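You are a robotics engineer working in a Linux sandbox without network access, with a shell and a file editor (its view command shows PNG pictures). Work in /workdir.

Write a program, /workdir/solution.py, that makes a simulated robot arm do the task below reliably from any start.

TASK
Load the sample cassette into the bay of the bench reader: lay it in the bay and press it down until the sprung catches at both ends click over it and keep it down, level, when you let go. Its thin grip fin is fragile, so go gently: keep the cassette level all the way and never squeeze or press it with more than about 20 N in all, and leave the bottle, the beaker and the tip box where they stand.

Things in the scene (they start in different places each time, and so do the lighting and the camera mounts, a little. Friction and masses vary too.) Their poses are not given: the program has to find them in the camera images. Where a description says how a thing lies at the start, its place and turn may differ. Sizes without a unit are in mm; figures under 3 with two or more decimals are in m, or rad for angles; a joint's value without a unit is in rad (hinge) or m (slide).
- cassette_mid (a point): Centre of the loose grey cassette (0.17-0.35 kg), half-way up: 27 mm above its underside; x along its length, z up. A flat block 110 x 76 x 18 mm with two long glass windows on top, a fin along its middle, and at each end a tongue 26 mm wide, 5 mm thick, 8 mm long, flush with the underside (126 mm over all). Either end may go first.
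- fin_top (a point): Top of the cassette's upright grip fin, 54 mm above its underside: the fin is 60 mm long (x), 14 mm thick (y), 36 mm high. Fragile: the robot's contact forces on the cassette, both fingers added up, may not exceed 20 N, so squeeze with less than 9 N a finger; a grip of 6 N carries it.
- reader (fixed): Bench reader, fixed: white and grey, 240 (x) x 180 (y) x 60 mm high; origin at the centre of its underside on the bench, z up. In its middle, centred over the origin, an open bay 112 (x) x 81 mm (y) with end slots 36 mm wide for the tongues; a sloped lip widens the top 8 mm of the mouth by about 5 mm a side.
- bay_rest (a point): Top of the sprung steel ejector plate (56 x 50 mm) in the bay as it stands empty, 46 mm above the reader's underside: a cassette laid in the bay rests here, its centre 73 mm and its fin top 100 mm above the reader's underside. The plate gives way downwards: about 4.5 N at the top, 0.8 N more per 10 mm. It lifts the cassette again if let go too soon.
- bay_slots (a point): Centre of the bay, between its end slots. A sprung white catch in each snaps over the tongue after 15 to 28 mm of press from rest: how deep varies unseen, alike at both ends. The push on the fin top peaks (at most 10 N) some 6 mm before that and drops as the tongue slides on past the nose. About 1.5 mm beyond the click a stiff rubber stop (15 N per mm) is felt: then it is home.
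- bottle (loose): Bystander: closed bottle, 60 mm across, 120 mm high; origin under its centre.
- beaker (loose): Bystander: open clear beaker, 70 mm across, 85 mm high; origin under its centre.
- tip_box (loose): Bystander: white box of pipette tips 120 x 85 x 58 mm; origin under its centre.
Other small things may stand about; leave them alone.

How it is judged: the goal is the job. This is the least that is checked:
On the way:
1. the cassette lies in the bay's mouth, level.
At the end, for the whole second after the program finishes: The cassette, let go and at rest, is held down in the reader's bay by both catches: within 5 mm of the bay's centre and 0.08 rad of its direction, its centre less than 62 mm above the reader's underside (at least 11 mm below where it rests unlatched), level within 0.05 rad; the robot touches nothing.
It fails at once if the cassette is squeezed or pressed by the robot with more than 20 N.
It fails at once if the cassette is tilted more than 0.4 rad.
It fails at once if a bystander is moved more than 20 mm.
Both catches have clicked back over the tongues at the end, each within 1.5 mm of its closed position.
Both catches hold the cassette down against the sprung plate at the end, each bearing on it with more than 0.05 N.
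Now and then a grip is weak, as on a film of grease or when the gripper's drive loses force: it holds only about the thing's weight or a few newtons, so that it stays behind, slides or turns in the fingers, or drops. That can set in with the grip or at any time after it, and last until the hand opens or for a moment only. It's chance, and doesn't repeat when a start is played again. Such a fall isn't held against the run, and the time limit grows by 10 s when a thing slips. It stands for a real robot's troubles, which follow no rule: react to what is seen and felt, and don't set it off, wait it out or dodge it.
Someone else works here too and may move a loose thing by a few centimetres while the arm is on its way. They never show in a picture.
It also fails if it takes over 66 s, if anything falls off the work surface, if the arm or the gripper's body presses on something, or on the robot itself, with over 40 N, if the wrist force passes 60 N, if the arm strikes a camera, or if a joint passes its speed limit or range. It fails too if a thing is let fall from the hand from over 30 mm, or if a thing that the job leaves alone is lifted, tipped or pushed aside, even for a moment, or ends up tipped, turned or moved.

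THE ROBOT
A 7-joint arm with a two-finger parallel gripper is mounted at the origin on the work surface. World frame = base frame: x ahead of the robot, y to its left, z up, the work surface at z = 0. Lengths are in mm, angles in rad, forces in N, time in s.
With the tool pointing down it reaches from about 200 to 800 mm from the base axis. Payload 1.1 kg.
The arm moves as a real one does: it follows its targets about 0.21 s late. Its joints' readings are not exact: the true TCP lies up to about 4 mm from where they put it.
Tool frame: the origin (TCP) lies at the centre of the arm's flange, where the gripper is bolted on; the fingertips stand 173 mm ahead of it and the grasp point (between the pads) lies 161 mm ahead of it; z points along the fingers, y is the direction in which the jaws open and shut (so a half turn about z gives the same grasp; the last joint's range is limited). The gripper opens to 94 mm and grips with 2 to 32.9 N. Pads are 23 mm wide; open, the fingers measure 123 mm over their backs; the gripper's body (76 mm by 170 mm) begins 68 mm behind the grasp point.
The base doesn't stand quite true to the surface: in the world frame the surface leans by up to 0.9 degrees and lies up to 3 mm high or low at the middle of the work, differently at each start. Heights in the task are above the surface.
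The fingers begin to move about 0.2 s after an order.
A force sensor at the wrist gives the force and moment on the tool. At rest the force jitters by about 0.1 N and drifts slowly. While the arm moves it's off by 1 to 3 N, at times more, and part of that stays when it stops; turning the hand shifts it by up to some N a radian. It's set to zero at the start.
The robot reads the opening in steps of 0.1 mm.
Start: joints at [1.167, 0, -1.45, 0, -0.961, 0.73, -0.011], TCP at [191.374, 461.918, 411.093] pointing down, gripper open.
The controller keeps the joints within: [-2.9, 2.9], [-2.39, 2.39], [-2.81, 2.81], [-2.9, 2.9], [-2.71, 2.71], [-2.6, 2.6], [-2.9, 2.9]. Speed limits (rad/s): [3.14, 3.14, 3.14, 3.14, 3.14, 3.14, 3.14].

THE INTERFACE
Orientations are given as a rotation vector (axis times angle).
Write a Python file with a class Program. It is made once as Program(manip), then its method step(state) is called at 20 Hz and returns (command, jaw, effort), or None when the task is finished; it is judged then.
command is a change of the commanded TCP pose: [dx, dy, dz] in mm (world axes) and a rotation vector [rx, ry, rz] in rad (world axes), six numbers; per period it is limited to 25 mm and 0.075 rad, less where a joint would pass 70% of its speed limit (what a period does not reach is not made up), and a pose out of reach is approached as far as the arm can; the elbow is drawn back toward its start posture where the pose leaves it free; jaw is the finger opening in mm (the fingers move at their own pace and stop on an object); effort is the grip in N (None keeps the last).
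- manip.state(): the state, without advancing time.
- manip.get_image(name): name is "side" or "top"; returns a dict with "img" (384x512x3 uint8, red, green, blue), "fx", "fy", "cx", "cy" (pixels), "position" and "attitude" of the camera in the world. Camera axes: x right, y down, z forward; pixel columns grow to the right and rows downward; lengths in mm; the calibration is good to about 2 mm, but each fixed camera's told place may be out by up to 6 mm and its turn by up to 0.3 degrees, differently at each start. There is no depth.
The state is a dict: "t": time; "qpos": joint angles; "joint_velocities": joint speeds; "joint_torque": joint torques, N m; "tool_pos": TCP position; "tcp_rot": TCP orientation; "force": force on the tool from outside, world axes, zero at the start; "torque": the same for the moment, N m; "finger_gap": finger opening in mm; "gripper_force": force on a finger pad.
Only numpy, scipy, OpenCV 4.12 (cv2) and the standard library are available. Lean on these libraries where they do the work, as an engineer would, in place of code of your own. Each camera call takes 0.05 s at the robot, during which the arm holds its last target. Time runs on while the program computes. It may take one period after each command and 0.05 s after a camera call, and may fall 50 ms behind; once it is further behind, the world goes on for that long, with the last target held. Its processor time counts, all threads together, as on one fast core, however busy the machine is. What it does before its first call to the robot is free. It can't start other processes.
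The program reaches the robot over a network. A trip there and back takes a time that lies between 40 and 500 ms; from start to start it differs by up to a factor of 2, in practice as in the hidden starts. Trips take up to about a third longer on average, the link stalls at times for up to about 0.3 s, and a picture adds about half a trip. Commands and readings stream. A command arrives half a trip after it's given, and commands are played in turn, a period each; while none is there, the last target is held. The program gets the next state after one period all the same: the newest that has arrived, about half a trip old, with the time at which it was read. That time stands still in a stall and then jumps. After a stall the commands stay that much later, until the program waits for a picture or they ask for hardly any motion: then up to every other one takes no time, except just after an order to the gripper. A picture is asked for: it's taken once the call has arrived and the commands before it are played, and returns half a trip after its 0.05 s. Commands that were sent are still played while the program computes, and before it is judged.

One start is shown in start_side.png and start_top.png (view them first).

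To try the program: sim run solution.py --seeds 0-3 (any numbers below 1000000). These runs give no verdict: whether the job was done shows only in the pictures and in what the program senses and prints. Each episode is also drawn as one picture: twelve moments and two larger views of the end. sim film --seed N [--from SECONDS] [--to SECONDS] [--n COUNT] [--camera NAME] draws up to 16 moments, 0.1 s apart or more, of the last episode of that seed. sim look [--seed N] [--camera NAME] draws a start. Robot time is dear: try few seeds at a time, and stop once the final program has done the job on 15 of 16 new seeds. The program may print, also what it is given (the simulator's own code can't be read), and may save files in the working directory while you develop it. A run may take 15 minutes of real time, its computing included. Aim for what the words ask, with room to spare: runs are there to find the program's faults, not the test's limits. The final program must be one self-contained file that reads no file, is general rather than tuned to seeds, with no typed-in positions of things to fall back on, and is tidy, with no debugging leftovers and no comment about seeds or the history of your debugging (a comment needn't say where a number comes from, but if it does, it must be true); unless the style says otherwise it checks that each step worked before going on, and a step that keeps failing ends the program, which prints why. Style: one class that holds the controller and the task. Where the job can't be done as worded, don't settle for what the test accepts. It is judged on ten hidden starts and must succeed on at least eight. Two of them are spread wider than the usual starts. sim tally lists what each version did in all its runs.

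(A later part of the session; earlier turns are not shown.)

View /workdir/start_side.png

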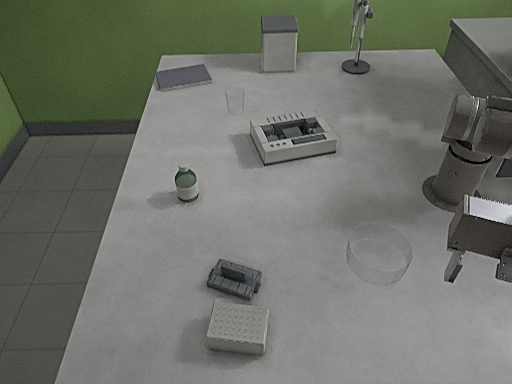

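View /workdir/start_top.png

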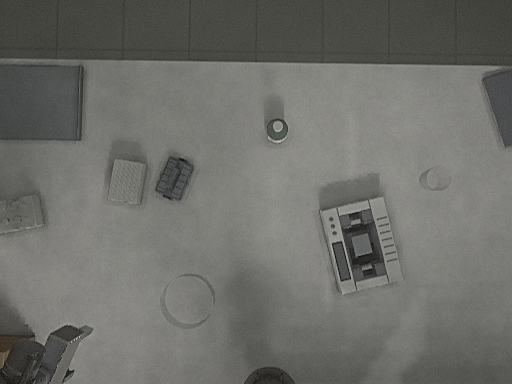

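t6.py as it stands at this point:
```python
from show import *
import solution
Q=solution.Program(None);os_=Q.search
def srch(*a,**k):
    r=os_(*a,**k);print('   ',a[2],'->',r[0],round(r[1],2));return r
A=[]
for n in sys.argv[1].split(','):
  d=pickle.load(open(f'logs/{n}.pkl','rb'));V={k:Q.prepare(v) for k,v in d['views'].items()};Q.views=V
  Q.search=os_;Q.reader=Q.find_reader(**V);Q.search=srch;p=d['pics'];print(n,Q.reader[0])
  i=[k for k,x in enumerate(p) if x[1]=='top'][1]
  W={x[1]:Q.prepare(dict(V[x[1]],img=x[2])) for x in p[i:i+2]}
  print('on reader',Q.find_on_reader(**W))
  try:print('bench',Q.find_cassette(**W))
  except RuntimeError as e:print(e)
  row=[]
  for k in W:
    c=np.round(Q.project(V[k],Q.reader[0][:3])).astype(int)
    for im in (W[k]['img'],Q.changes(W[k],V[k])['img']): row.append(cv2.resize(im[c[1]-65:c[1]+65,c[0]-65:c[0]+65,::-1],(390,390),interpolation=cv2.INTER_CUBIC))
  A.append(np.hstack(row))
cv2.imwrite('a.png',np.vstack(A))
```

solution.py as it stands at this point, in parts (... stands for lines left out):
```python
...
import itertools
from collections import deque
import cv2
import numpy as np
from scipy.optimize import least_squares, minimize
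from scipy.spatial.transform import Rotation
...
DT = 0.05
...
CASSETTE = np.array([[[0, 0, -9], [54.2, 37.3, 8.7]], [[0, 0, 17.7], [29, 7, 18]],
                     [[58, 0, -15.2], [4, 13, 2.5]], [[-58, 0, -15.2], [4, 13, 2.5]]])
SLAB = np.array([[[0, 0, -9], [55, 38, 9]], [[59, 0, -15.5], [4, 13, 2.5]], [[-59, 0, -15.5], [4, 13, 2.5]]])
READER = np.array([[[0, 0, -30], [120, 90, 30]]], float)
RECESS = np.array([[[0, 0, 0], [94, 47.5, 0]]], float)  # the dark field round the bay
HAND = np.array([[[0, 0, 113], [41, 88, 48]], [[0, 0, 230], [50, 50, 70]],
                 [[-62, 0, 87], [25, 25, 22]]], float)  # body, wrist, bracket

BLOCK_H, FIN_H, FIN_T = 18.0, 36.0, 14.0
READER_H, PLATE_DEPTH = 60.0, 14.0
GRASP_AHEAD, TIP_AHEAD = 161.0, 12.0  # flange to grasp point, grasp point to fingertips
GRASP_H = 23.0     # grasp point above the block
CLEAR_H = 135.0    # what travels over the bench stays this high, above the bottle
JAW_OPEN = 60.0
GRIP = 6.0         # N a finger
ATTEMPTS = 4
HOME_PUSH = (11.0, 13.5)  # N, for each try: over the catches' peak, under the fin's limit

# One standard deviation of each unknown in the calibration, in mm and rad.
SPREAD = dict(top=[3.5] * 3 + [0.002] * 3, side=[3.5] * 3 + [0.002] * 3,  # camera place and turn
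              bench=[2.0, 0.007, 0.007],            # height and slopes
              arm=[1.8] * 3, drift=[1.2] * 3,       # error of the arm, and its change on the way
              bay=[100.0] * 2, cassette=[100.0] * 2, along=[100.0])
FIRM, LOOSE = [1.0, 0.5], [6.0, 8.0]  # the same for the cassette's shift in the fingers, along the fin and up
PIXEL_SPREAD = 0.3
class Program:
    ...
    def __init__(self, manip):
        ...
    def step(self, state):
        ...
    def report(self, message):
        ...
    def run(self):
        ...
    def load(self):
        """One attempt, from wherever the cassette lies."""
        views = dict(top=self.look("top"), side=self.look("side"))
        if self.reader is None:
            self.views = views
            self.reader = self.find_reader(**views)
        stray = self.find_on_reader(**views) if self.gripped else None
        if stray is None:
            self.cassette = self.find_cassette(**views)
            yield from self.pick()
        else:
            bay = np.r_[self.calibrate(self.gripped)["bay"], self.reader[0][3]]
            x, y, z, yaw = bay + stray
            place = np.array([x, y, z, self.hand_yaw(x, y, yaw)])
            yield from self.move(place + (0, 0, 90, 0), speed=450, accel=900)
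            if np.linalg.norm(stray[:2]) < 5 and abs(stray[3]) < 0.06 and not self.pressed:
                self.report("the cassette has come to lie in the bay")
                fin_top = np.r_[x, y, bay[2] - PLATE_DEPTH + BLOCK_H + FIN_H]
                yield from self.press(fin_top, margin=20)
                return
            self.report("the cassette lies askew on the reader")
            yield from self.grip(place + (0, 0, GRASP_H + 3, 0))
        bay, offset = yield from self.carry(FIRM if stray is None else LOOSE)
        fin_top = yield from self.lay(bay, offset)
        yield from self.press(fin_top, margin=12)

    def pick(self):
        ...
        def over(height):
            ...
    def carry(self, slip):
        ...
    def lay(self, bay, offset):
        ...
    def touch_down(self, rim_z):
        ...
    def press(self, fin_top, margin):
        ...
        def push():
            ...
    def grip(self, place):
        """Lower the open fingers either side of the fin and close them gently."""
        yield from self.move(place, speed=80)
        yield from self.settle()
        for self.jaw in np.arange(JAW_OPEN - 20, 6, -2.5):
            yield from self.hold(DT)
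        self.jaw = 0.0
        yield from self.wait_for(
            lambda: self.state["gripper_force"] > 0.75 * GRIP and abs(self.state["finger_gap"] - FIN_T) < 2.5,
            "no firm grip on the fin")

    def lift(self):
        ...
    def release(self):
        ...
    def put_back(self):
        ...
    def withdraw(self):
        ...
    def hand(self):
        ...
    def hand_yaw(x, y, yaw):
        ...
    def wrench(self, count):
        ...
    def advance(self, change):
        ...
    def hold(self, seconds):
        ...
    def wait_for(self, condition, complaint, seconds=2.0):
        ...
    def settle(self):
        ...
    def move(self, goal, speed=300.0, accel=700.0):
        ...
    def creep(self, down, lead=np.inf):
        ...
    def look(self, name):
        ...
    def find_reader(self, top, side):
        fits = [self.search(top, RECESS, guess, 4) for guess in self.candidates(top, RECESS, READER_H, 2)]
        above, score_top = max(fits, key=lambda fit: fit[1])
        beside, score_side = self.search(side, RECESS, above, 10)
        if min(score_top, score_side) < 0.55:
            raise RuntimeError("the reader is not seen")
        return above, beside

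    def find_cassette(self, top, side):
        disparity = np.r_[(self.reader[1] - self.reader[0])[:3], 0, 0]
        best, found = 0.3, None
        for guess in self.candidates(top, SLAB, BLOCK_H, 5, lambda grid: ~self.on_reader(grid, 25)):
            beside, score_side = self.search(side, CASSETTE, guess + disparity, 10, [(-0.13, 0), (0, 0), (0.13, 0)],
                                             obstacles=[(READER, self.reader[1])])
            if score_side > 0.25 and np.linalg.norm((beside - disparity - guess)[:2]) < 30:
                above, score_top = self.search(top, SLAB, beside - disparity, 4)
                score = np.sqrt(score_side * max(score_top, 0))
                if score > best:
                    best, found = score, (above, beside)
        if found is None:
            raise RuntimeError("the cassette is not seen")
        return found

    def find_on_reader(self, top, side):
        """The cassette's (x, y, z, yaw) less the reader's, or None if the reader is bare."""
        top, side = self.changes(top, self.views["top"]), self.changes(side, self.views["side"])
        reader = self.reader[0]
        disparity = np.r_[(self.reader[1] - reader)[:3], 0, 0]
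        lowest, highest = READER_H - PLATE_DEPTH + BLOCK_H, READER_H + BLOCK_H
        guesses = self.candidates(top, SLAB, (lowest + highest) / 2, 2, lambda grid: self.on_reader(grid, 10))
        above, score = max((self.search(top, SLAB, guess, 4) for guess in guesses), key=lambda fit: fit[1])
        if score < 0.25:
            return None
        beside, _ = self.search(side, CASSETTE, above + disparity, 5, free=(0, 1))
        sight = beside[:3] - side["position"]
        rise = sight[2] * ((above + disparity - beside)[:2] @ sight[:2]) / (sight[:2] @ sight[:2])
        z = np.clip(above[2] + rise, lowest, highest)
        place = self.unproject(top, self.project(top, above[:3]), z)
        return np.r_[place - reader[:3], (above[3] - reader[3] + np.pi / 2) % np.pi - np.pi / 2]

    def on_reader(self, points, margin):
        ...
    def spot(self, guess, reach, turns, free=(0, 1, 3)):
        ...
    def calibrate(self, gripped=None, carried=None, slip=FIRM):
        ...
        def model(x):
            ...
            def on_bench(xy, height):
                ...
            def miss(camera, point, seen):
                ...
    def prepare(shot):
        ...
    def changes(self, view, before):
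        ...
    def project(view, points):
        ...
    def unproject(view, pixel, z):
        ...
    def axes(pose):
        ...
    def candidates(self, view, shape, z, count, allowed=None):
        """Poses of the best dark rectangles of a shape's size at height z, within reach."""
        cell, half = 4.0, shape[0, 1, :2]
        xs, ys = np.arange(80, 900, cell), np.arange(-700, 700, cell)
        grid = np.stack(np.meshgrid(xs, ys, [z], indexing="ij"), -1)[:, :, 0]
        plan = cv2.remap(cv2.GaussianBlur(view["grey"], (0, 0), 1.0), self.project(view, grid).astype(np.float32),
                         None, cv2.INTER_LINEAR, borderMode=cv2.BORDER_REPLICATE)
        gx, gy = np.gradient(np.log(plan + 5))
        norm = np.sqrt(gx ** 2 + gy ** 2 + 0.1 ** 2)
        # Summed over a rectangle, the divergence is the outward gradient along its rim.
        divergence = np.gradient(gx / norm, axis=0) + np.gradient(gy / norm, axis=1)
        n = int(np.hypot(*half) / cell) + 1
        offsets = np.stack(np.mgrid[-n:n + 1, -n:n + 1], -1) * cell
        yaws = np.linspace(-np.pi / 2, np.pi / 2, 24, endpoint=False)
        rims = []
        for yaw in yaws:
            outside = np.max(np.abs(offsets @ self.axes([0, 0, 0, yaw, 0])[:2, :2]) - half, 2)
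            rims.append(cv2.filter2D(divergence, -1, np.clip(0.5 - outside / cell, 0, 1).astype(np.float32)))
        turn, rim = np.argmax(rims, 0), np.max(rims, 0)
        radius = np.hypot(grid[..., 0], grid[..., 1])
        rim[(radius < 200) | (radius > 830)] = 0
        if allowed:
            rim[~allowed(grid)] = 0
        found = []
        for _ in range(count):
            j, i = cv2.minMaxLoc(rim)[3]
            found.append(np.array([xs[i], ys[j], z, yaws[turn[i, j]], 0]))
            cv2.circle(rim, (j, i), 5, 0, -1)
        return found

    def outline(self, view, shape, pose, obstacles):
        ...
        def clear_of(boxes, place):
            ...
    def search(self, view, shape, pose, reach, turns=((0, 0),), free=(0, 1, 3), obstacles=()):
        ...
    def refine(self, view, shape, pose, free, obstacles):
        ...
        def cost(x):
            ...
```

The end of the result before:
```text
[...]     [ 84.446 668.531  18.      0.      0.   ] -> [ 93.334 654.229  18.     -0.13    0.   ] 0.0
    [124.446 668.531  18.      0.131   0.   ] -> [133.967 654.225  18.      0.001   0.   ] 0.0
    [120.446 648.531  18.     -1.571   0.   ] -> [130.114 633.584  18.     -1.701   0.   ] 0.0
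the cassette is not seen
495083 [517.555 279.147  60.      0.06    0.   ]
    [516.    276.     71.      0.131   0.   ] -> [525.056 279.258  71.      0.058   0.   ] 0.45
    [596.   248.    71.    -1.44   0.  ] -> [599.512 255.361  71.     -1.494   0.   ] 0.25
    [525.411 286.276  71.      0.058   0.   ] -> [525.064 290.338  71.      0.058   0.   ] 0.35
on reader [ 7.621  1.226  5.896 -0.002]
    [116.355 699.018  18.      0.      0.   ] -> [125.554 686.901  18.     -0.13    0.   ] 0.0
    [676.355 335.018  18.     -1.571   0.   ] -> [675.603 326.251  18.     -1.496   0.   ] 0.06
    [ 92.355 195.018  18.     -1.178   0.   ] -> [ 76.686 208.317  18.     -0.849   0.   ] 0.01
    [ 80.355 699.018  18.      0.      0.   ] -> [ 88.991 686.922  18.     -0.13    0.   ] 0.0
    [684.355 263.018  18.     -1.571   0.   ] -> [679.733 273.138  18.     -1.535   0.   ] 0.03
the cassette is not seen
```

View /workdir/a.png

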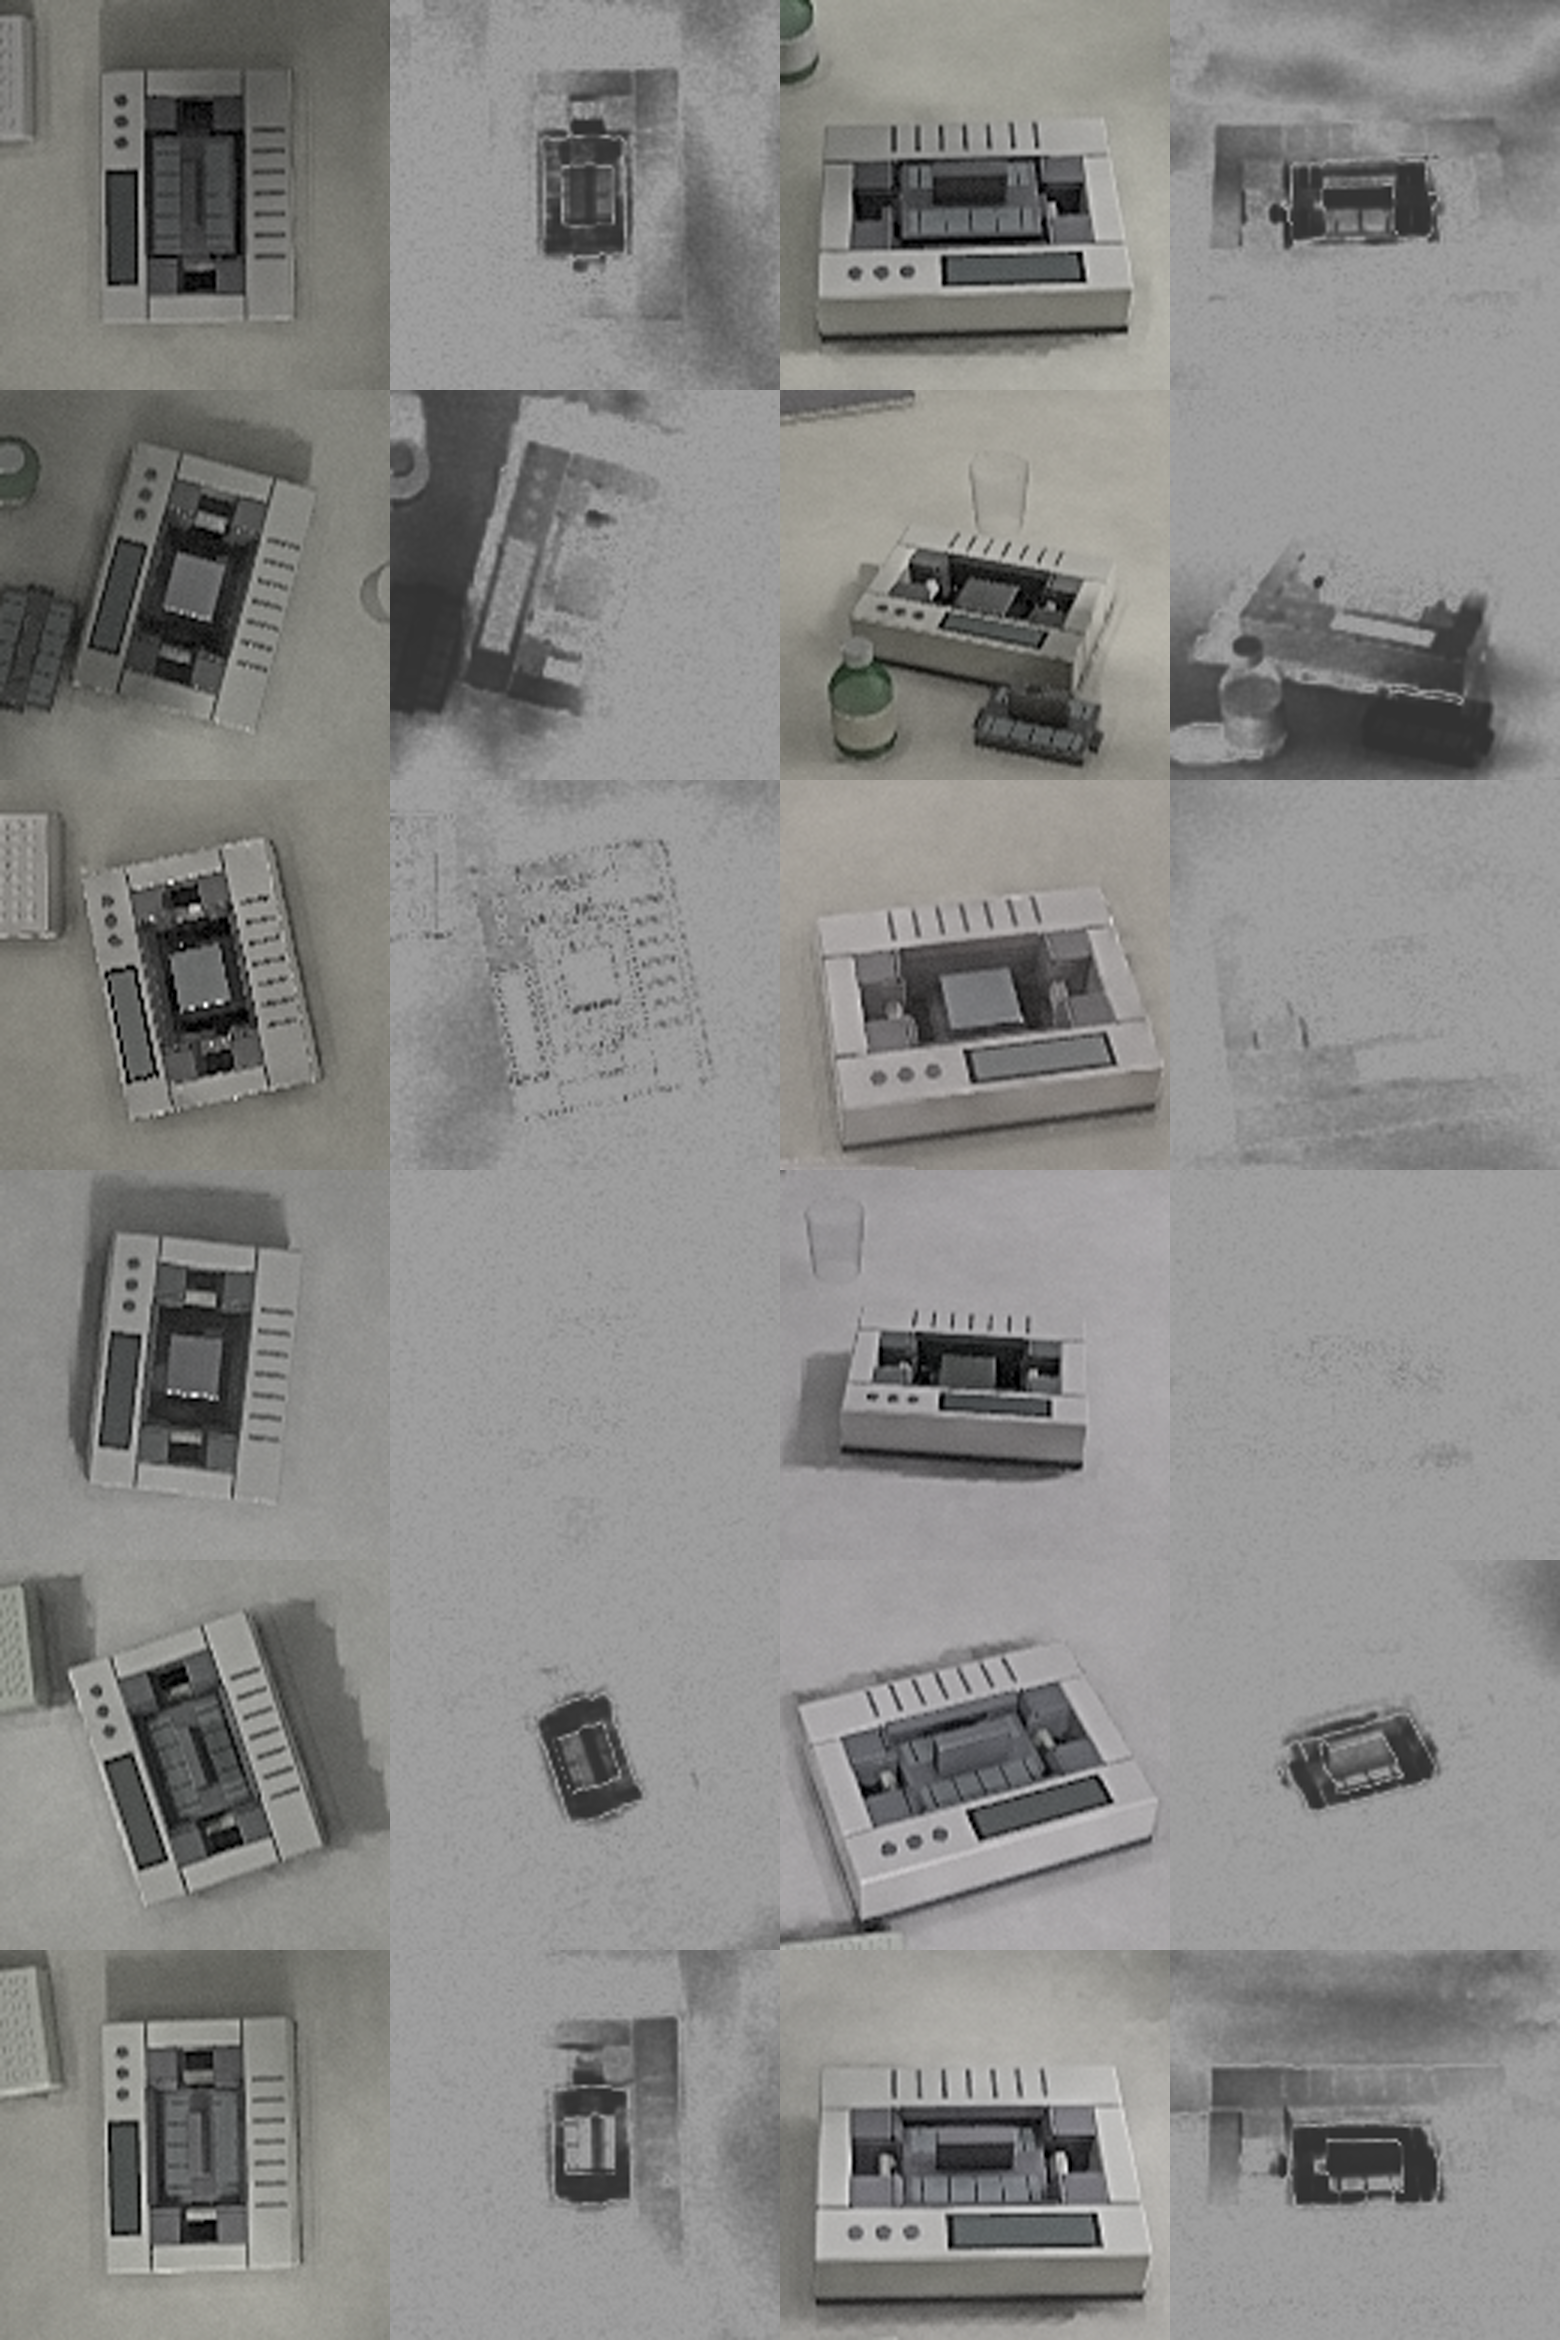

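```bash
cd /workdir; python3 - <<'E'
s=open('solution.py').read()
def rep(a,b):
    global s
    assert s.count(a)==1,a
    s=s.replace(a,b)
def block(a,b,new):
    global s
    i=s.index(a);j=s.index(b,i);s=s[:i]+new+s[j:]
block("        stray = self.find_on_reader","        fin_top = yield from self.lay",'''        found = self.find_on_bench(**views)
        if found:
            self.cassette = found
            yield from self.pick()
        else:
            stray = self.find_on_reader(**views)
            bay = np.r_[self.calibrate(self.gripped)["bay"], self.reader[0][3]]
            in_bay = np.linalg.norm(stray[:2]) < 10 and abs(stray[3]) < 0.06 and not self.pressed
            self.report("the cassette lies " + ("in the bay" if in_bay else "askew on the reader"))
            x, y, z, yaw = bay + ((0, 0, BLOCK_H - PLATE_DEPTH, 0) if in_bay else stray)
            place = np.array([x, y, z, self.hand_yaw(x, y, yaw)])
            yield from self.move(place + (0, 0, 100, 0), speed=450, accel=900)
            if in_bay:
                yield from self.press(place[:3] + (0, 0, FIN_H), margin=22)
                return
            yield from self.grip(place + (0, 0, GRASP_H + 3, 0))
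        bay, offset = yield from self.carry(FIRM if found else LOOSE)
''')
block("    def find_cassette(","    def find_on_reader",'''    def find_on_bench(self, top, side):
        """The cassette's poses as the top and the side camera see them, or None."""
        disparity = np.r_[(self.reader[1] - self.reader[0])[:3], 0, 0]
        behind_hand = self.unproject(top, self.project(top, self.state["tool_pos"]), BLOCK_H)

        def free(grid):
            return ~self.on_reader(grid, 20) & (np.linalg.norm(grid - behind_hand, axis=2) > 150)

        best, found = 0.33, None
        for guess in self.candidates(top, SLAB, BLOCK_H, 8, free):
            beside, score_side = self.search(side, CASSETTE, guess + disparity, 10, [(-0.13, 0), (0, 0), (0.13, 0)],
                                             obstacles=[(READER, self.reader[1])])
            if score_side > 0.25 and np.linalg.norm((beside - disparity - guess)[:2]) < 30:
                above, score_top = self.search(top, SLAB, beside - disparity, 4)
                score = np.sqrt(score_side * max(score_top, 0))
                if score > best:
                    best, found = score, (above, beside)
            if best > 0.5:
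                break
        return found

''')
rep("less the reader's, or None if the reader is bare.","less the reader's, if it has slipped and come to lie there.")
rep("""        if score < 0.25:
            return None""","""        if score < 0.28 or self.gripped is None:
            raise RuntimeError("the cassette is not seen")""")
rep("rim[(radius < 200) | (radius > 830)] = 0","rim[(grid[..., 0] < 180) | (radius > 830)] = 0")
rep("JAW_OPEN = 60.0","JAW_OPEN = 48.0    # the fingers then stay within the cassette's width")
rep("""        for self.jaw in np.arange(JAW_OPEN - 20, 6, -2.5):
            yield from self.hold(DT)
        self.jaw = 0.0
""","""        while self.jaw > 0:
            self.jaw = max(self.jaw - 2.5, 0.0)
            yield from self.hold(DT)
""")
open('solution.py','w').write(s)
E
cat solution.py devtail.py > dev.py
sed -i "s/Q.reader=Q.find_reader/Q.state={'tool_pos':d['rows'][np.searchsorted(d['rows'][:,0],[x[0] for x in d['pics'] if x[1]=='top'][1]),1:4]+(0,0,161)};Q.reader=Q.find_reader/; /on reader/d; s/find_cassette/find_on_bench/" t6.py; python3 t6.py 510997,540162,514484,507204,495083,498479,500911 | awk '$NF>0.2 || /bench/ || /^[0-9]/'
cat > t7.py <<'E'
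import pickle,glob,numpy as np,solution,time
Q=solution.Program(None);Q.state={'tool_pos':np.array([191,462,411.])};os_=Q.search
for f in sorted(glob.glob('logs/*.pkl')):
    V={k:Q.prepare(v) for k,v in pickle.load(open(f,'rb'))['views'].items()};Q.views=V;sc=[]
    def s(*a,**k):
        r=os_(*a,**k);sc.append(round(float(r[1]),2));return r
    Q.search=s;Q.reader=Q.find_reader(**V);c=Q.find_on_bench(**V);print(f[5:11],np.round(c[0][:2]),sc)
E
python3 t7.py
```

```text
510997 [540.3   197.217  60.      0.014   0.   ]
bench None
540162 [ 619.642 -171.98    60.      -0.288    0.   ]
    [576.585 -13.165  18.      1.309   0.   ] -> [566.903 -39.584  18.      1.285   0.   ] 0.35
    [578.318 -38.419  18.      1.285   0.   ] -> [583.259 -29.413  18.      1.398   0.   ] 0.22
    [532.585 -17.165  18.     -1.44    0.   ] -> [530.536 -32.918  18.     -1.593   0.   ] 0.37
    [541.951 -31.753  18.     -1.593   0.   ] -> [541.863 -25.557  18.     -1.568   0.   ] 0.21
    [556.585 -21.165  18.     -0.393   0.   ] -> [555.414 -15.289  18.     -0.272   0.   ] 0.54
    [566.828 -14.124  18.     -0.272   0.   ] -> [565.517 -11.796  18.     -0.274   0.   ] 0.3
    [568.585   6.835  18.     -0.262   0.   ] -> [555.426 -15.295  18.     -0.276   0.   ] 0.54
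    [566.841 -14.129  18.     -0.276   0.   ] -> [565.481 -11.747  18.     -0.274   0.   ] 0.3
    [548.585  14.835  18.     -0.262   0.   ] -> [555.469 -15.349  18.     -0.274   0.   ] 0.54
    [580.585 -49.165  18.     -1.44    0.   ] -> [578.788 -44.061  18.     -1.517   0.   ] 0.25
bench (array([565.481, -11.747,  18.   ,  -0.274,   0.   ]), array([555.426, -15.295,  18.   ,  -0.276,   0.   ]))
514484 [551.293 286.336  60.      0.189   0.   ]
    [ 470.829 -238.174   18.       0.654    0.   ] -> [ 451.024 -222.147   18.       0.62     0.   ] 0.53
    [ 456.195 -231.973   18.       0.62     0.   ] -> [ 451.912 -234.736   18.       0.615    0.   ] 0.41
    [ 442.829 -198.174   18.       0.654    0.   ] -> [ 451.19  -222.042   18.       0.617    0.   ] 0.53
    [ 456.362 -231.868   18.       0.617    0.   ] -> [ 451.807 -234.625   18.       0.613    0.   ] 0.41
    [ 450.829 -250.174   18.       0.654    0.   ] -> [ 450.967 -222.127   18.       0.616    0.   ] 0.53
    [ 456.139 -231.953   18.       0.616    0.   ] -> [ 451.983 -234.571   18.       0.614    0.   ] 0.41
    [ 422.829 -210.174   18.       0.654    0.   ] -> [ 451.01  -222.216   18.       0.618    0.   ] 0.53
bench (array([ 451.983, -234.571,   18.   ,    0.614,    0.   ]), array([ 450.967, -222.127,   18.   ,    0.616,    0.   ]))
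507204 [530.259 255.035  60.      0.312   0.   ]
    [788.446 -67.469  18.     -1.178   0.   ] -> [787.633 -72.729  18.     -1.314   0.   ] 0.24
bench None
495083 [517.555 279.147  60.      0.06    0.   ]
bench None
498479 [ 562.331 -114.525   60.      -0.286    0.   ]
bench None
478104 [ 552. -160.] [0.93, 0.71, 0.87, 0.58, 0.56]
489710 [389. 206.] [0.94, 0.75, 0.83, 0.53, 0.54]
494411 [592. 185.] [0.9, 0.7, 0.87, 0.66, 0.46]
494522 [ 539. -194.] [0.9, 0.7, 0.88, 0.64, 0.36, 0.24, 0.64, 0.36, 0.71, 0.36]
495083 [ 550. -238.] [0.92, 0.76, 0.9, 0.07, 0.59, 0.41, 0.07, 0.59, 0.41, 0.09, 0.13, 0.19, 0.59, 0.41]
497069 [447. -80.] [0.94, 0.73, 0.91, 0.58, 0.4, 0.0, 0.24, 0.09, 0.58, 0.39, 0.58, 0.39, 0.21, 0.24]
498479 [448. 131.] [0.92, 0.73, 0.86, 0.63, 0.45]
500911 [ 611. -282.] [0.94, 0.74, 0.88, 0.59, 0.6]
503477 [501.  98.] [0.92, 0.72, 0.86, 0.5, 0.54]
504576 [ 436. -141.] [0.92, 0.72, 0.91, 0.47, 0.46, 0.11, 0.2, 0.0, 0.47, 0.46, 0.11, 0.26, 0.21]
507204 [ 646. -141.] [0.93, 0.69, 0.87, 0.42, 0.55, 0.09, 0.09, 0.42, 0.55, 0.51, 0.55]
508438 [539. 129.] [0.93, 0.72, 0.84, 0.63, 0.49]
510997 [ 429. -224.] [0.94, 0.74, 0.93, 0.56, 0.4, 0.05, 0.56, 0.4, 0.06, 0.16, 0.19, 0.06, 0.05]
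512511 [ 666. -130.] [0.92, 0.74, 0.92, 0.54, 0.46, 0.09, 0.54, 0.46, 0.54, 0.46, 0.54, 0.46, 0.11, 0.0, 0.15]
512795 [ 570. -139.] [0.91, 0.72, 0.92, 0.75, 0.58]
514484 [ 476. -229.] [0.89, 0.64, 0.81, 0.52, 0.37, 0.52, 0.37, 0.19, 0.15, 0.52, 0.37, 0.12, 0.0, 0.52, 0.37]
524194 [452. 303.] [0.92, 0.72, 0.9, 0.64, 0.55]
529499 [501.  88.] [0.87, 0.71, 0.74, 0.53, 0.45, 0.11, 0.11, 0.11, 0.11, 0.53, 0.45, 0.13, 0.24]
536592 [ 586. -105.] [0.88, 0.7, 0.9, 0.56, 0.5]
540162 [471. 296.] [0.89, 0.73, 0.89, 0.62, 0.54]
541144 [572.  78.] [0.91, 0.74, 0.76, 0.45, 0.43, 0.45, 0.43, 0.45, 0.43, 0.1, 0.45, 0.43, 0.45, 0.43, 0.28, 0.45, 0.43]
541946 [534. 173.] [0.85, 0.68, 0.85, 0.54, 0.45, 0.2, 0.59, 0.45]
Traceback (most recent call last):
  File "/workdir/t6.py", line 9, in <module>
    Q.search=os_;Q.state={'tool_pos':d['rows'][np.searchsorted(d['rows'][:,0],[x[0] for x in d['pics'] if x[1]=='top'][1]),1:4]+(0,0,161)};Q.reader=Q.find_reader(**V);Q.search=srch;p=d['pics'];print(n,Q.reader[0])
                                                                              ~~~~~~~~~~~~~~~~~~~~~~~~~~~~~~~~~~~~~~~~^^^
IndexError: list index out of range
```

```bash
cd /workdir; sed -n 1,345p solution.py; awk 'length>120' solution.py
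```

```text
"""Load the sample cassette into the bench reader.

Both fixed cameras find the reader and the cassette by their edges. The cassette is carried by its
fin, laid in the bay by feel, let go, and pressed home with the closed fingertips.

Lengths are in mm. A pose is (x, y, z, yaw, pitch).
"""
import itertools
from collections import deque

import cv2
import numpy as np
from scipy.optimize import least_squares, minimize
from scipy.spatial.transform import Rotation

cv2.setNumThreads(1)

DT = 0.05

# Shapes are lists of boxes (centre, half sizes). The cassette's origin lies in the top face of
# its block, the reader's in its top face, the hand's at the grasp point.
# From the side the cassette looks up to 1 mm smaller all round; from above its fin hardly shows.
CASSETTE = np.array([[[0, 0, -9], [54.2, 37.3, 8.7]], [[0, 0, 17.7], [29, 7, 18]],
                     [[58, 0, -15.2], [4, 13, 2.5]], [[-58, 0, -15.2], [4, 13, 2.5]]])
SLAB = np.array([[[0, 0, -9], [55, 38, 9]], [[59, 0, -15.5], [4, 13, 2.5]], [[-59, 0, -15.5], [4, 13, 2.5]]])
READER = np.array([[[0, 0, -30], [120, 90, 30]]], float)
RECESS = np.array([[[0, 0, 0], [94, 47.5, 0]]], float)  # the dark field round the bay
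HAND = np.array([[[0, 0, 113], [41, 88, 48]], [[0, 0, 230], [50, 50, 70]],
                 [[-62, 0, 87], [25, 25, 22]]], float)  # body, wrist, bracket

BLOCK_H, FIN_H, FIN_T = 18.0, 36.0, 14.0
READER_H, PLATE_DEPTH = 60.0, 14.0
GRASP_AHEAD, TIP_AHEAD = 161.0, 12.0  # flange to grasp point, grasp point to fingertips
GRASP_H = 23.0     # grasp point above the block
CLEAR_H = 135.0    # what travels over the bench stays this high, above the bottle
JAW_OPEN = 48.0    # the fingers then stay within the cassette's width
GRIP = 6.0         # N a finger
ATTEMPTS = 4
HOME_PUSH = (11.0, 13.5)  # N, for each try: over the catches' peak, under the fin's limit

# One standard deviation of each unknown in the calibration, in mm and rad.
SPREAD = dict(top=[3.5] * 3 + [0.002] * 3, side=[3.5] * 3 + [0.002] * 3,  # camera place and turn
              bench=[2.0, 0.007, 0.007],            # height and slopes
              arm=[1.8] * 3, drift=[1.2] * 3,       # error of the arm, and its change on the way
              bay=[100.0] * 2, cassette=[100.0] * 2, along=[100.0])
FIRM, LOOSE = [1.0, 0.5], [6.0, 8.0]  # the same for the cassette's shift in the fingers, along the fin and up
PIXEL_SPREAD = 0.3


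class Program:
    """The task is a generator of pose changes. A step that fails raises RuntimeError."""

    def __init__(self, manip):
        self.manip = manip
        self.state = None
        self.wrenches = deque(maxlen=6)
        self.target = None      # commanded x, y, z, yaw of the grasp point
        self.jaw = JAW_OPEN
        self.holding = False
        self.views = None       # the first pair of pictures, with the bay empty
        self.reader = None      # poses as the top and the side camera see them
        self.cassette = None
        self.bench_spot = None  # where the hand last gripped the cassette on the bench
        self.gripped = None     # the hand's pose then, and the cassette's from the side
        self.pressed = False    # whether it has been pressed since it was last in the hand
        self.task = self.run()

    def step(self, state):
        self.state = state
        self.wrenches.append(np.r_[state["force"], state["torque"]])
        change = next(self.task, None)
        if change is None:
            return None
        self.target += change
        return np.r_[change[:3], 0, 0, change[3]], self.jaw, GRIP

    def report(self, message):
        print(f"{self.state['t']:5.1f} s  {message}")

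    # ---------------------------------------------------------------- the task

    def run(self):
        self.target = self.hand()[:4]
        for attempt in range(ATTEMPTS + 1):
            try:
                if attempt > 0:
                    yield from self.withdraw()
                if attempt < ATTEMPTS:
                    yield from self.load()
                    self.report("done: the cassette is home and stays down")
                    return
            except RuntimeError as trouble:
                self.report(f"attempt {attempt + 1} failed: {trouble}")
        self.report("giving up: every attempt failed")

    def load(self):
        """One attempt, from wherever the cassette lies."""
        views = dict(top=self.look("top"), side=self.look("side"))
        if self.reader is None:
            self.views = views
            self.reader = self.find_reader(**views)
        found = self.find_on_bench(**views)
        if found:
            self.cassette = found
            yield from self.pick()
        else:
            stray = self.find_on_reader(**views)
            bay = np.r_[self.calibrate(self.gripped)["bay"], self.reader[0][3]]
            in_bay = np.linalg.norm(stray[:2]) < 10 and abs(stray[3]) < 0.06 and not self.pressed
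            self.report("the cassette lies " + ("in the bay" if in_bay else "askew on the reader"))
            x, y, z, yaw = bay + ((0, 0, BLOCK_H - PLATE_DEPTH, 0) if in_bay else stray)
            place = np.array([x, y, z, self.hand_yaw(x, y, yaw)])
            yield from self.move(place + (0, 0, 100, 0), speed=450, accel=900)
            if in_bay:
                yield from self.press(place[:3] + (0, 0, FIN_H), margin=22)
                return
            yield from self.grip(place + (0, 0, GRASP_H + 3, 0))
        bay, offset = yield from self.carry(FIRM if found else LOOSE)
        fin_top = yield from self.lay(bay, offset)
        yield from self.press(fin_top, margin=12)

    def pick(self):
        """Grip the cassette on the bench."""
        seen = self.cassette[1]
        correction = np.r_[self.calibrate()["cassette"], self.cassette[0][3], 0] - seen

        def over(height):
            x, y, z, yaw, _ = seen + correction
            return np.array([x, y, z + height, self.hand_yaw(x, y, yaw)])

        # The cassette may be moved meanwhile, so it is looked for again at each stage.
        yield from self.move(over(CLEAR_H + TIP_AHEAD - BLOCK_H), speed=450, accel=900)
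        above_fin = FIN_H + TIP_AHEAD + 14
        for _ in range(4):
            before = seen
            seen = yield from self.spot(seen, 28, [(a, 0) for a in np.arange(-4, 5) * 0.13])
            moved = np.linalg.norm(seen[:2] - before[:2]) > 6 or abs(seen[3] - before[3]) > 0.08
            if moved:
                self.report("the cassette has been moved")
                yield from self.move(np.r_[over(0)[:2], self.target[2], over(0)[3]])
            elif self.target[2] < over(above_fin + 1)[2]:
                break
            yield from self.move(over(above_fin), speed=200)
        else:
            raise RuntimeError("the cassette does not keep still")
        self.bench_spot = over(GRASP_H)
        yield from self.grip(self.bench_spot)
        seen = yield from self.spot(seen, 8, [(0, 0)])
        self.gripped = self.hand(), seen
        if abs(self.calibrate(self.gripped)["offset"][0]) > 7:
            raise RuntimeError("the fin is gripped off-centre")

    def carry(self, slip):
        """Bring the cassette next to the bay and look at it in the hand.

        Returns the bay's pose in the arm's readings and the cassette's place in the hand."""
        world = self.calibrate(self.gripped)
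        self.holding, self.pressed = True, False
        yield from self.lift()

        # Stop where the side camera sees the cassette against the bare bench, beyond the reader.
        bay = world["bay"]
        sight = bay - self.views["side"]["position"]
        distance = np.linalg.norm(sight[:2])
        beyond = max(0.0, 165 - (CLEAR_H - READER_H) * distance / -sight[2]) * sight[:2] / distance
        yaw = self.hand_yaw(*bay[:2], self.reader[0][3])
        yield from self.move(np.r_[bay[:2] + beyond, self.target[2], yaw], speed=260, accel=500)

        hand, seen = self.gripped
        expected = np.r_[seen[:3] - hand[:3] + self.target[:3], yaw, 0]
        seen = yield from self.spot(expected, 8, [(0, p) for p in np.arange(-2, 3) * 0.12], free=(0, 1, 4))
        if abs(seen[4]) > 0.15:
            raise RuntimeError("the cassette has turned in the fingers")
        carried = self.calibrate(self.gripped, (self.hand(), seen), slip)
        if carried["misfit"] > world["misfit"] + 8:
            self.report("the cassette has slid in the fingers")
            carried = self.calibrate(self.gripped, (self.hand(), seen), LOOSE)
        sag = (BLOCK_H * np.sin(seen[4]), 0, 0)  # it is the underside that has to meet the bay
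        return np.r_[carried["bay"], yaw, 0], carried["offset"] - sag

    def lay(self, bay, offset):
        """Lower the cassette on to the plate and let go. Returns the place of the fin's top."""
        rot = self.axes(bay)
        level = np.r_[bay[:3] - rot @ offset + (0, 0, BLOCK_H), bay[3]]  # underside at the rim
        yield from self.move(np.r_[level[:2], self.target[2], level[3]], speed=200, accel=500)
        start = 8.0
        for deep_enough in (10.5, 8.0, 5.0, 5.0, 5.0):  # on the lip, to slide in when let go
            yield from self.move(level + (0, 0, start, 0), speed=130, accel=400)
            yield from self.settle()
            depth, force, torque = yield from self.touch_down(level[2])
            force, torque = force @ rot, torque @ rot
            square = np.linalg.norm(force[:2]) < 0.5 * force[2]
            if depth > (7.5 if square else deep_enough):
                break
            # The cassette would pivot between the pads rather than slide down the lip, so it is
            # lifted and moved: the way the lip pushes or, if it sits on top, away from the contact.
            if square:
                lever = GRASP_AHEAD + GRASP_H + BLOCK_H
                contact = (np.r_[-torque[1], torque[0]] - lever * force[:2]) / force[2]
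                away = -np.clip(contact * (0.04, 0.3), -4, 4)
            else:
                away = force[:2] / np.linalg.norm(force[:2]) * (1.8, 3.0) * np.clip((11 - depth) / 6, 0.5, 1.3)
                level[3] += np.clip(torque[2] / 7000, -0.012, 0.012)
            self.report(f"touched the rim {depth:.1f} mm down; stepping aside by {np.round(away, 1)} mm")
            yield from self.move(np.r_[self.target[:2], level[2] - depth + 13, self.target[3]], speed=100, accel=1200)
            level[:2] += rot[:2, :2] @ away
            yield from self.move(np.r_[level[:2], self.target[2], level[3]])
            start = 4 - depth
        else:
            raise RuntimeError("the cassette does not go into the bay")
        self.report(f"laid in the bay, {depth:.1f} mm below the rim")
        centre = self.hand()[:3] + rot @ offset
        yield from self.release()
        return np.r_[centre[:2], max(centre[2], bay[2] - PLATE_DEPTH + BLOCK_H) + FIN_H]

    def touch_down(self, rim_z):
        """Creep down until something bears the cassette. Returns depth, force and moment (N mm)."""
        free = self.wrench(6)
        while True:
            depth, load = rim_z - self.hand()[2], self.wrench(3) - free
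            if load[2] > 2.5 or (np.linalg.norm(load[:3]) > 3.5 and depth < PLATE_DEPTH - 3):
                break
            if depth > PLATE_DEPTH + 9:
                yield from self.release()
                raise RuntimeError("the plate was not felt")
            yield from self.creep(5.0, lead=3.2)
        yield from self.hold(0.15)
        load = self.wrench(4) - free
        return depth, load[:3], 1000 * load[3:]

    def press(self, fin_top, margin):
        """Press the fin down to the rubber stop with the closed fingertips; check that it stays."""
        touch = fin_top[2] + TIP_AHEAD
        yield from self.move(np.r_[fin_top[:2], touch + margin, self.target[3]], speed=120)
        yield from self.settle()
        self.jaw, self.pressed = 0.0, True
        yield from self.wait_for(lambda: self.state["finger_gap"] < 3, "the fingers do not shut")
        yield from self.hold(0.2)
        free = self.wrench(6)[2]

        def push():
            return max(self.wrench(2)[2] - free, 2 * self.state["gripper_force"])

        for limit in HOME_PUSH:
            while push() < limit:
                if self.hand()[2] < touch - 40:
                    raise RuntimeError("the cassette was not felt in the bay")
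                yield from self.creep(np.interp(push(), (0.5, 6.0, 9.0), (5.0, 4.0, 1.2)), lead=2.8)
            # Back off: a cassette that is not latched follows the fingertips up.
            home, peak, follows = self.hand()[2], 0.0, False
            while self.hand()[2] < home + 9:
                if self.target[2] > home + 40:
                    raise RuntimeError("the arm does not back off")
                peak = max(peak, push())
                follows |= self.hand()[2] > home + 4 and self.state["gripper_force"] > 0.1
                yield from self.creep(-16.0)
            self.report(f"pressed {touch - home:.1f} mm with up to {peak:.1f} N")
            if touch - home < 6:
                raise RuntimeError("the cassette is stuck in the mouth of the bay")
            if not follows:
                yield from self.move(self.target + (0, 0, 60, 0), speed=150)
                yield from self.hold(0.4)
                return
        raise RuntimeError("the catches do not hold the cassette down")

    def grip(self, place):
        """Lower the open fingers either side of the fin and close them gently."""
        yield from self.move(place, speed=80)
        yield from self.settle()
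        while self.jaw > 0:
            self.jaw = max(self.jaw - 2.5, 0.0)
            yield from self.hold(DT)
        yield from self.wait_for(
            lambda: self.state["gripper_force"] > 0.75 * GRIP and abs(self.state["finger_gap"] - FIN_T) < 2.5,
            "no firm grip on the fin")

    def lift(self):
        yield from self.move(np.r_[self.target[:2], self.bench_spot[2] + CLEAR_H, self.target[3]], 160, 400)

    def release(self):
        self.holding = False
        self.jaw = 34.0
        yield from self.wait_for(lambda: self.state["finger_gap"] > 25, "the fingers do not open")

    def put_back(self):
        """Set the cassette down by feel where it was picked up."""
        yield from self.lift()
        yield from self.move(np.r_[self.bench_spot[:2], self.target[2], self.bench_spot[3]], 260, 500)
        yield from self.move(self.bench_spot + (0, 0, 22, 0), speed=160, accel=400)
        yield from self.settle()
        free = self.wrench(6)[2]
        while self.wrench(2)[2] - free < 2 and self.target[2] > self.bench_spot[2] - 2:
            yield from self.creep(10.0, lead=5.0)
        yield from self.release()

    def withdraw(self):
        """Let go, rise, and draw back towards the base, out of both cameras' way."""
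        if self.holding:
            yield from self.put_back()
        elif self.state["finger_gap"] > FIN_T / 2:  # shut fingers may be pressing: they rise first
            yield from self.release()
        yield from self.move(np.r_[self.target[:2], max(self.target[2], 200), self.target[3]], speed=250)
        self.jaw = JAW_OPEN
        bearing = np.arctan2(self.target[1], self.target[0])
        yield from self.move(np.r_[270 * np.cos(bearing), 270 * np.sin(bearing), 250, bearing + np.pi], 450, 900)
        yield from self.hold(0.3)

    # ---------------------------------------------------------------- motion and touch

    def hand(self):
        """Measured pose of the grasp point."""
        rot = Rotation.from_rotvec(self.state["tcp_rot"]).as_matrix()
        yaw = np.arctan2(rot[1, 0], rot[0, 0]) % (2 * np.pi)
        return np.r_[self.state["tool_pos"] + GRASP_AHEAD * rot[:, 2], yaw, 0]

    @staticmethod
    def hand_yaw(x, y, yaw):
        """Of the two equal grasps half a turn apart, the one nearer the middle of the wrist's range."""
        middle = np.arctan2(y, x) + np.pi
        return middle + (yaw - middle + np.pi / 2) % np.pi - np.pi / 2

    def wrench(self, count):
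        """Force and moment at the wrist, averaged over the last few periods."""
        return np.mean(list(self.wrenches)[-count:], 0)

    def advance(self, change):
        if self.holding and self.state["finger_gap"] < FIN_T / 2:
            self.holding = False
            raise RuntimeError("the cassette has slipped out of the fingers")
        yield change

    def hold(self, seconds):
        for _ in range(round(seconds / DT)):
            yield from self.advance(np.zeros(4))

    def wait_for(self, condition, complaint, seconds=2.0):
        for _ in range(round(seconds / DT)):
            if condition():
                return
            yield from self.hold(DT)
        raise RuntimeError(complaint)

    def settle(self):
        yield from self.wait_for(lambda: np.linalg.norm((self.hand()[:4] - self.target) * (1, 1, 1, 100)) < 2.5,
                                 "the arm does not reach its target", 3.0)
```

```bash
cd /workdir; python3 - <<'E'
s=open('solution.py').read()
def rep(a,b):
    global s
    assert s.count(a)==1,a
    s=s.replace(a,b)
rep('''        correction = np.r_[self.calibrate()["cassette"], self.cassette[0][3], 0] - seen

        def over(height):
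            x, y, z, yaw, _ = seen + correction
            return np.array([x, y, z + height, self.hand_yaw(x, y, yaw)])
''','''        place = self.calibrate()["cassette"]
        correction = np.r_[place, self.hand_yaw(*place[:2], self.cassette[0][3])] - seen[:4]

        def over(height):
            return seen[:4] + correction + (0, 0, height, 0)
''')
rep('''        for deep_enough in (10.5, 8.0, 5.0, 5.0, 5.0):  # on the lip, to slide in when let go
''','''        # Depths at which a square contact counts as the plate, and a slanted one as far enough down
        # the lip to slide in. They ease with each try, as the cassette may have slid in the fingers.
        for on_plate, on_lip in ((7.5, 10.5), (7.5, 8.0), (0.0, 5.0), (-8.0, 3.0)):
''')
rep("(7.5 if square else deep_enough)","(on_plate if square else on_lip)")
rep("touch - 40:","touch - 48:")
open('solution.py','w').write(s)
E
md5sum solution.py; sim run solution.py --seeds 100-107
```

```text
cf6a826c88ed1d3884aaeb40e30452c5  solution.py
seed 100: ran (40.88 s, 0.28 s of it while the program computed)
  peaks (forces smoothed over 0.04 s; joint_speed as a share of its limit): {'wrist_N': 11.38, 'joint_speed': 0.28}
  printed:
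     18.3 s  touched the rim 4.9 mm down; stepping aside by [-1.8 -0.1] mm
     22.8 s  laid in the bay, 9.1 mm below the rim
     38.3 s  pressed 28.9 mm with up to 11.6 N
     39.4 s  done: the cassette is home and stays down
seed 101: ran (37.79 s, 0.29 s of it while the program computed)
  peaks (forces smoothed over 0.04 s; joint_speed as a share of its limit): {'wrist_N': 11.85, 'joint_speed': 0.32}
  printed:
     21.1 s  laid in the bay, 12.8 mm below the rim
     35.3 s  pressed 22.1 mm with up to 11.5 N
     36.4 s  done: the cassette is home and stays down
seed 102: ran (42.12 s, 0.36 s of it while the program computed)
  peaks (forces smoothed over 0.04 s; joint_speed as a share of its limit): {'wrist_N': 12.31, 'joint_speed': 0.26}; upsets: ['cassette was moved 26 mm at 1.9 s']
  printed:
      3.0 s  the cassette has been moved
     19.7 s  touched the rim 8.1 mm down; stepping aside by [-0.9 -0.1] mm
     23.8 s  laid in the bay, 10.4 mm below the rim
     39.6 s  pressed 31.4 mm with up to 12.5 N
     40.7 s  done: the cassette is home and stays down
seed 103: ran (58.24 s, 0.65 s of it while the program computed)
  peaks (forces smoothed over 0.04 s; joint_speed as a share of its limit): {'wrist_N': 11.95, 'joint_speed': 0.38}; upsets: ['cassette was moved 18 mm at 2.9 s']
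  printed:
      4.2 s  the cassette has been moved
     10.1 s  attempt 1 failed: the cassette has slipped out of the fingers
     20.5 s  attempt 2 failed: the cassette has slipped out of the fingers
     41.5 s  laid in the bay, 13.1 mm below the rim
     55.7 s  pressed 20.7 mm with up to 11.6 N
     56.8 s  done: the cassette is home and stays down
seed 104: ran (40.55 s, 0.35 s of it while the program computed)
  peaks (forces smoothed over 0.04 s; joint_speed as a share of its limit): {'wrist_N': 13.25, 'joint_speed': 0.23}
  printed:
     19.2 s  touched the rim 7.8 mm down; stepping aside by [-1.   0.1] mm
     24.2 s  laid in the bay, 14.0 mm below the rim
     38.0 s  pressed 23.7 mm with up to 13.6 N
     39.1 s  done: the cassette is home and stays down
seed 105: ran (34.33 s, 0.3 s of it while the program computed)
  peaks (forces smoothed over 0.04 s; joint_speed as a share of its limit): {'wrist_N': 12.92, 'joint_speed': 0.28}; upsets: ['cassette was moved 29 mm at 2.3 s']
  printed:
      3.3 s  the cassette has been moved
     19.9 s  laid in the bay, 13.8 mm below the rim
     31.8 s  pressed 17.6 mm with up to 12.9 N
     32.9 s  done: the cassette is home and stays down
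seed 106: ran (44.19 s, 0.26 s of it while the program computed)
  peaks (forces smoothed over 0.04 s; joint_speed as a share of its limit): {'wrist_N': 11.59, 'joint_speed': 0.38}
  printed:
     17.2 s  touched the rim 0.4 mm down; stepping aside by [ 0.6 -3.8] mm
     21.2 s  touched the rim 3.5 mm down; stepping aside by [ 2.3 -0.3] mm
     24.8 s  laid in the bay, 4.2 mm below the rim
     41.7 s  pressed 37.2 mm with up to 11.8 N
     42.8 s  done: the cassette is home and stays down
seed 107: ran (36.7 s, 0.52 s of it while the program computed)
  peaks (forces smoothed over 0.04 s; joint_speed as a share of its limit): {'wrist_N': 11.9, 'joint_speed': 0.3}
  printed:
     20.2 s  laid in the bay, 13.0 mm below the rim
     34.1 s  pressed 25.7 mm with up to 12.1 N
     35.2 s  done: the cassette is home and stays down
seed 100 drawn, picture: /workdir/pics/film_45_100.png
seed 101 drawn, picture: /workdir/pics/film_45_101.png
seed 102 drawn, picture: /workdir/pics/film_45_102.png
seed 103 drawn, picture: /workdir/pics/film_45_103.png
seed 104 drawn, picture: /workdir/pics/film_45_104.png
seed 105 drawn, picture: /workdir/pics/film_45_105.png
seed 106 drawn, picture: /workdir/pics/film_45_106.png
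seed 107 drawn, picture: /workdir/pics/film_45_107.png
8 run
```

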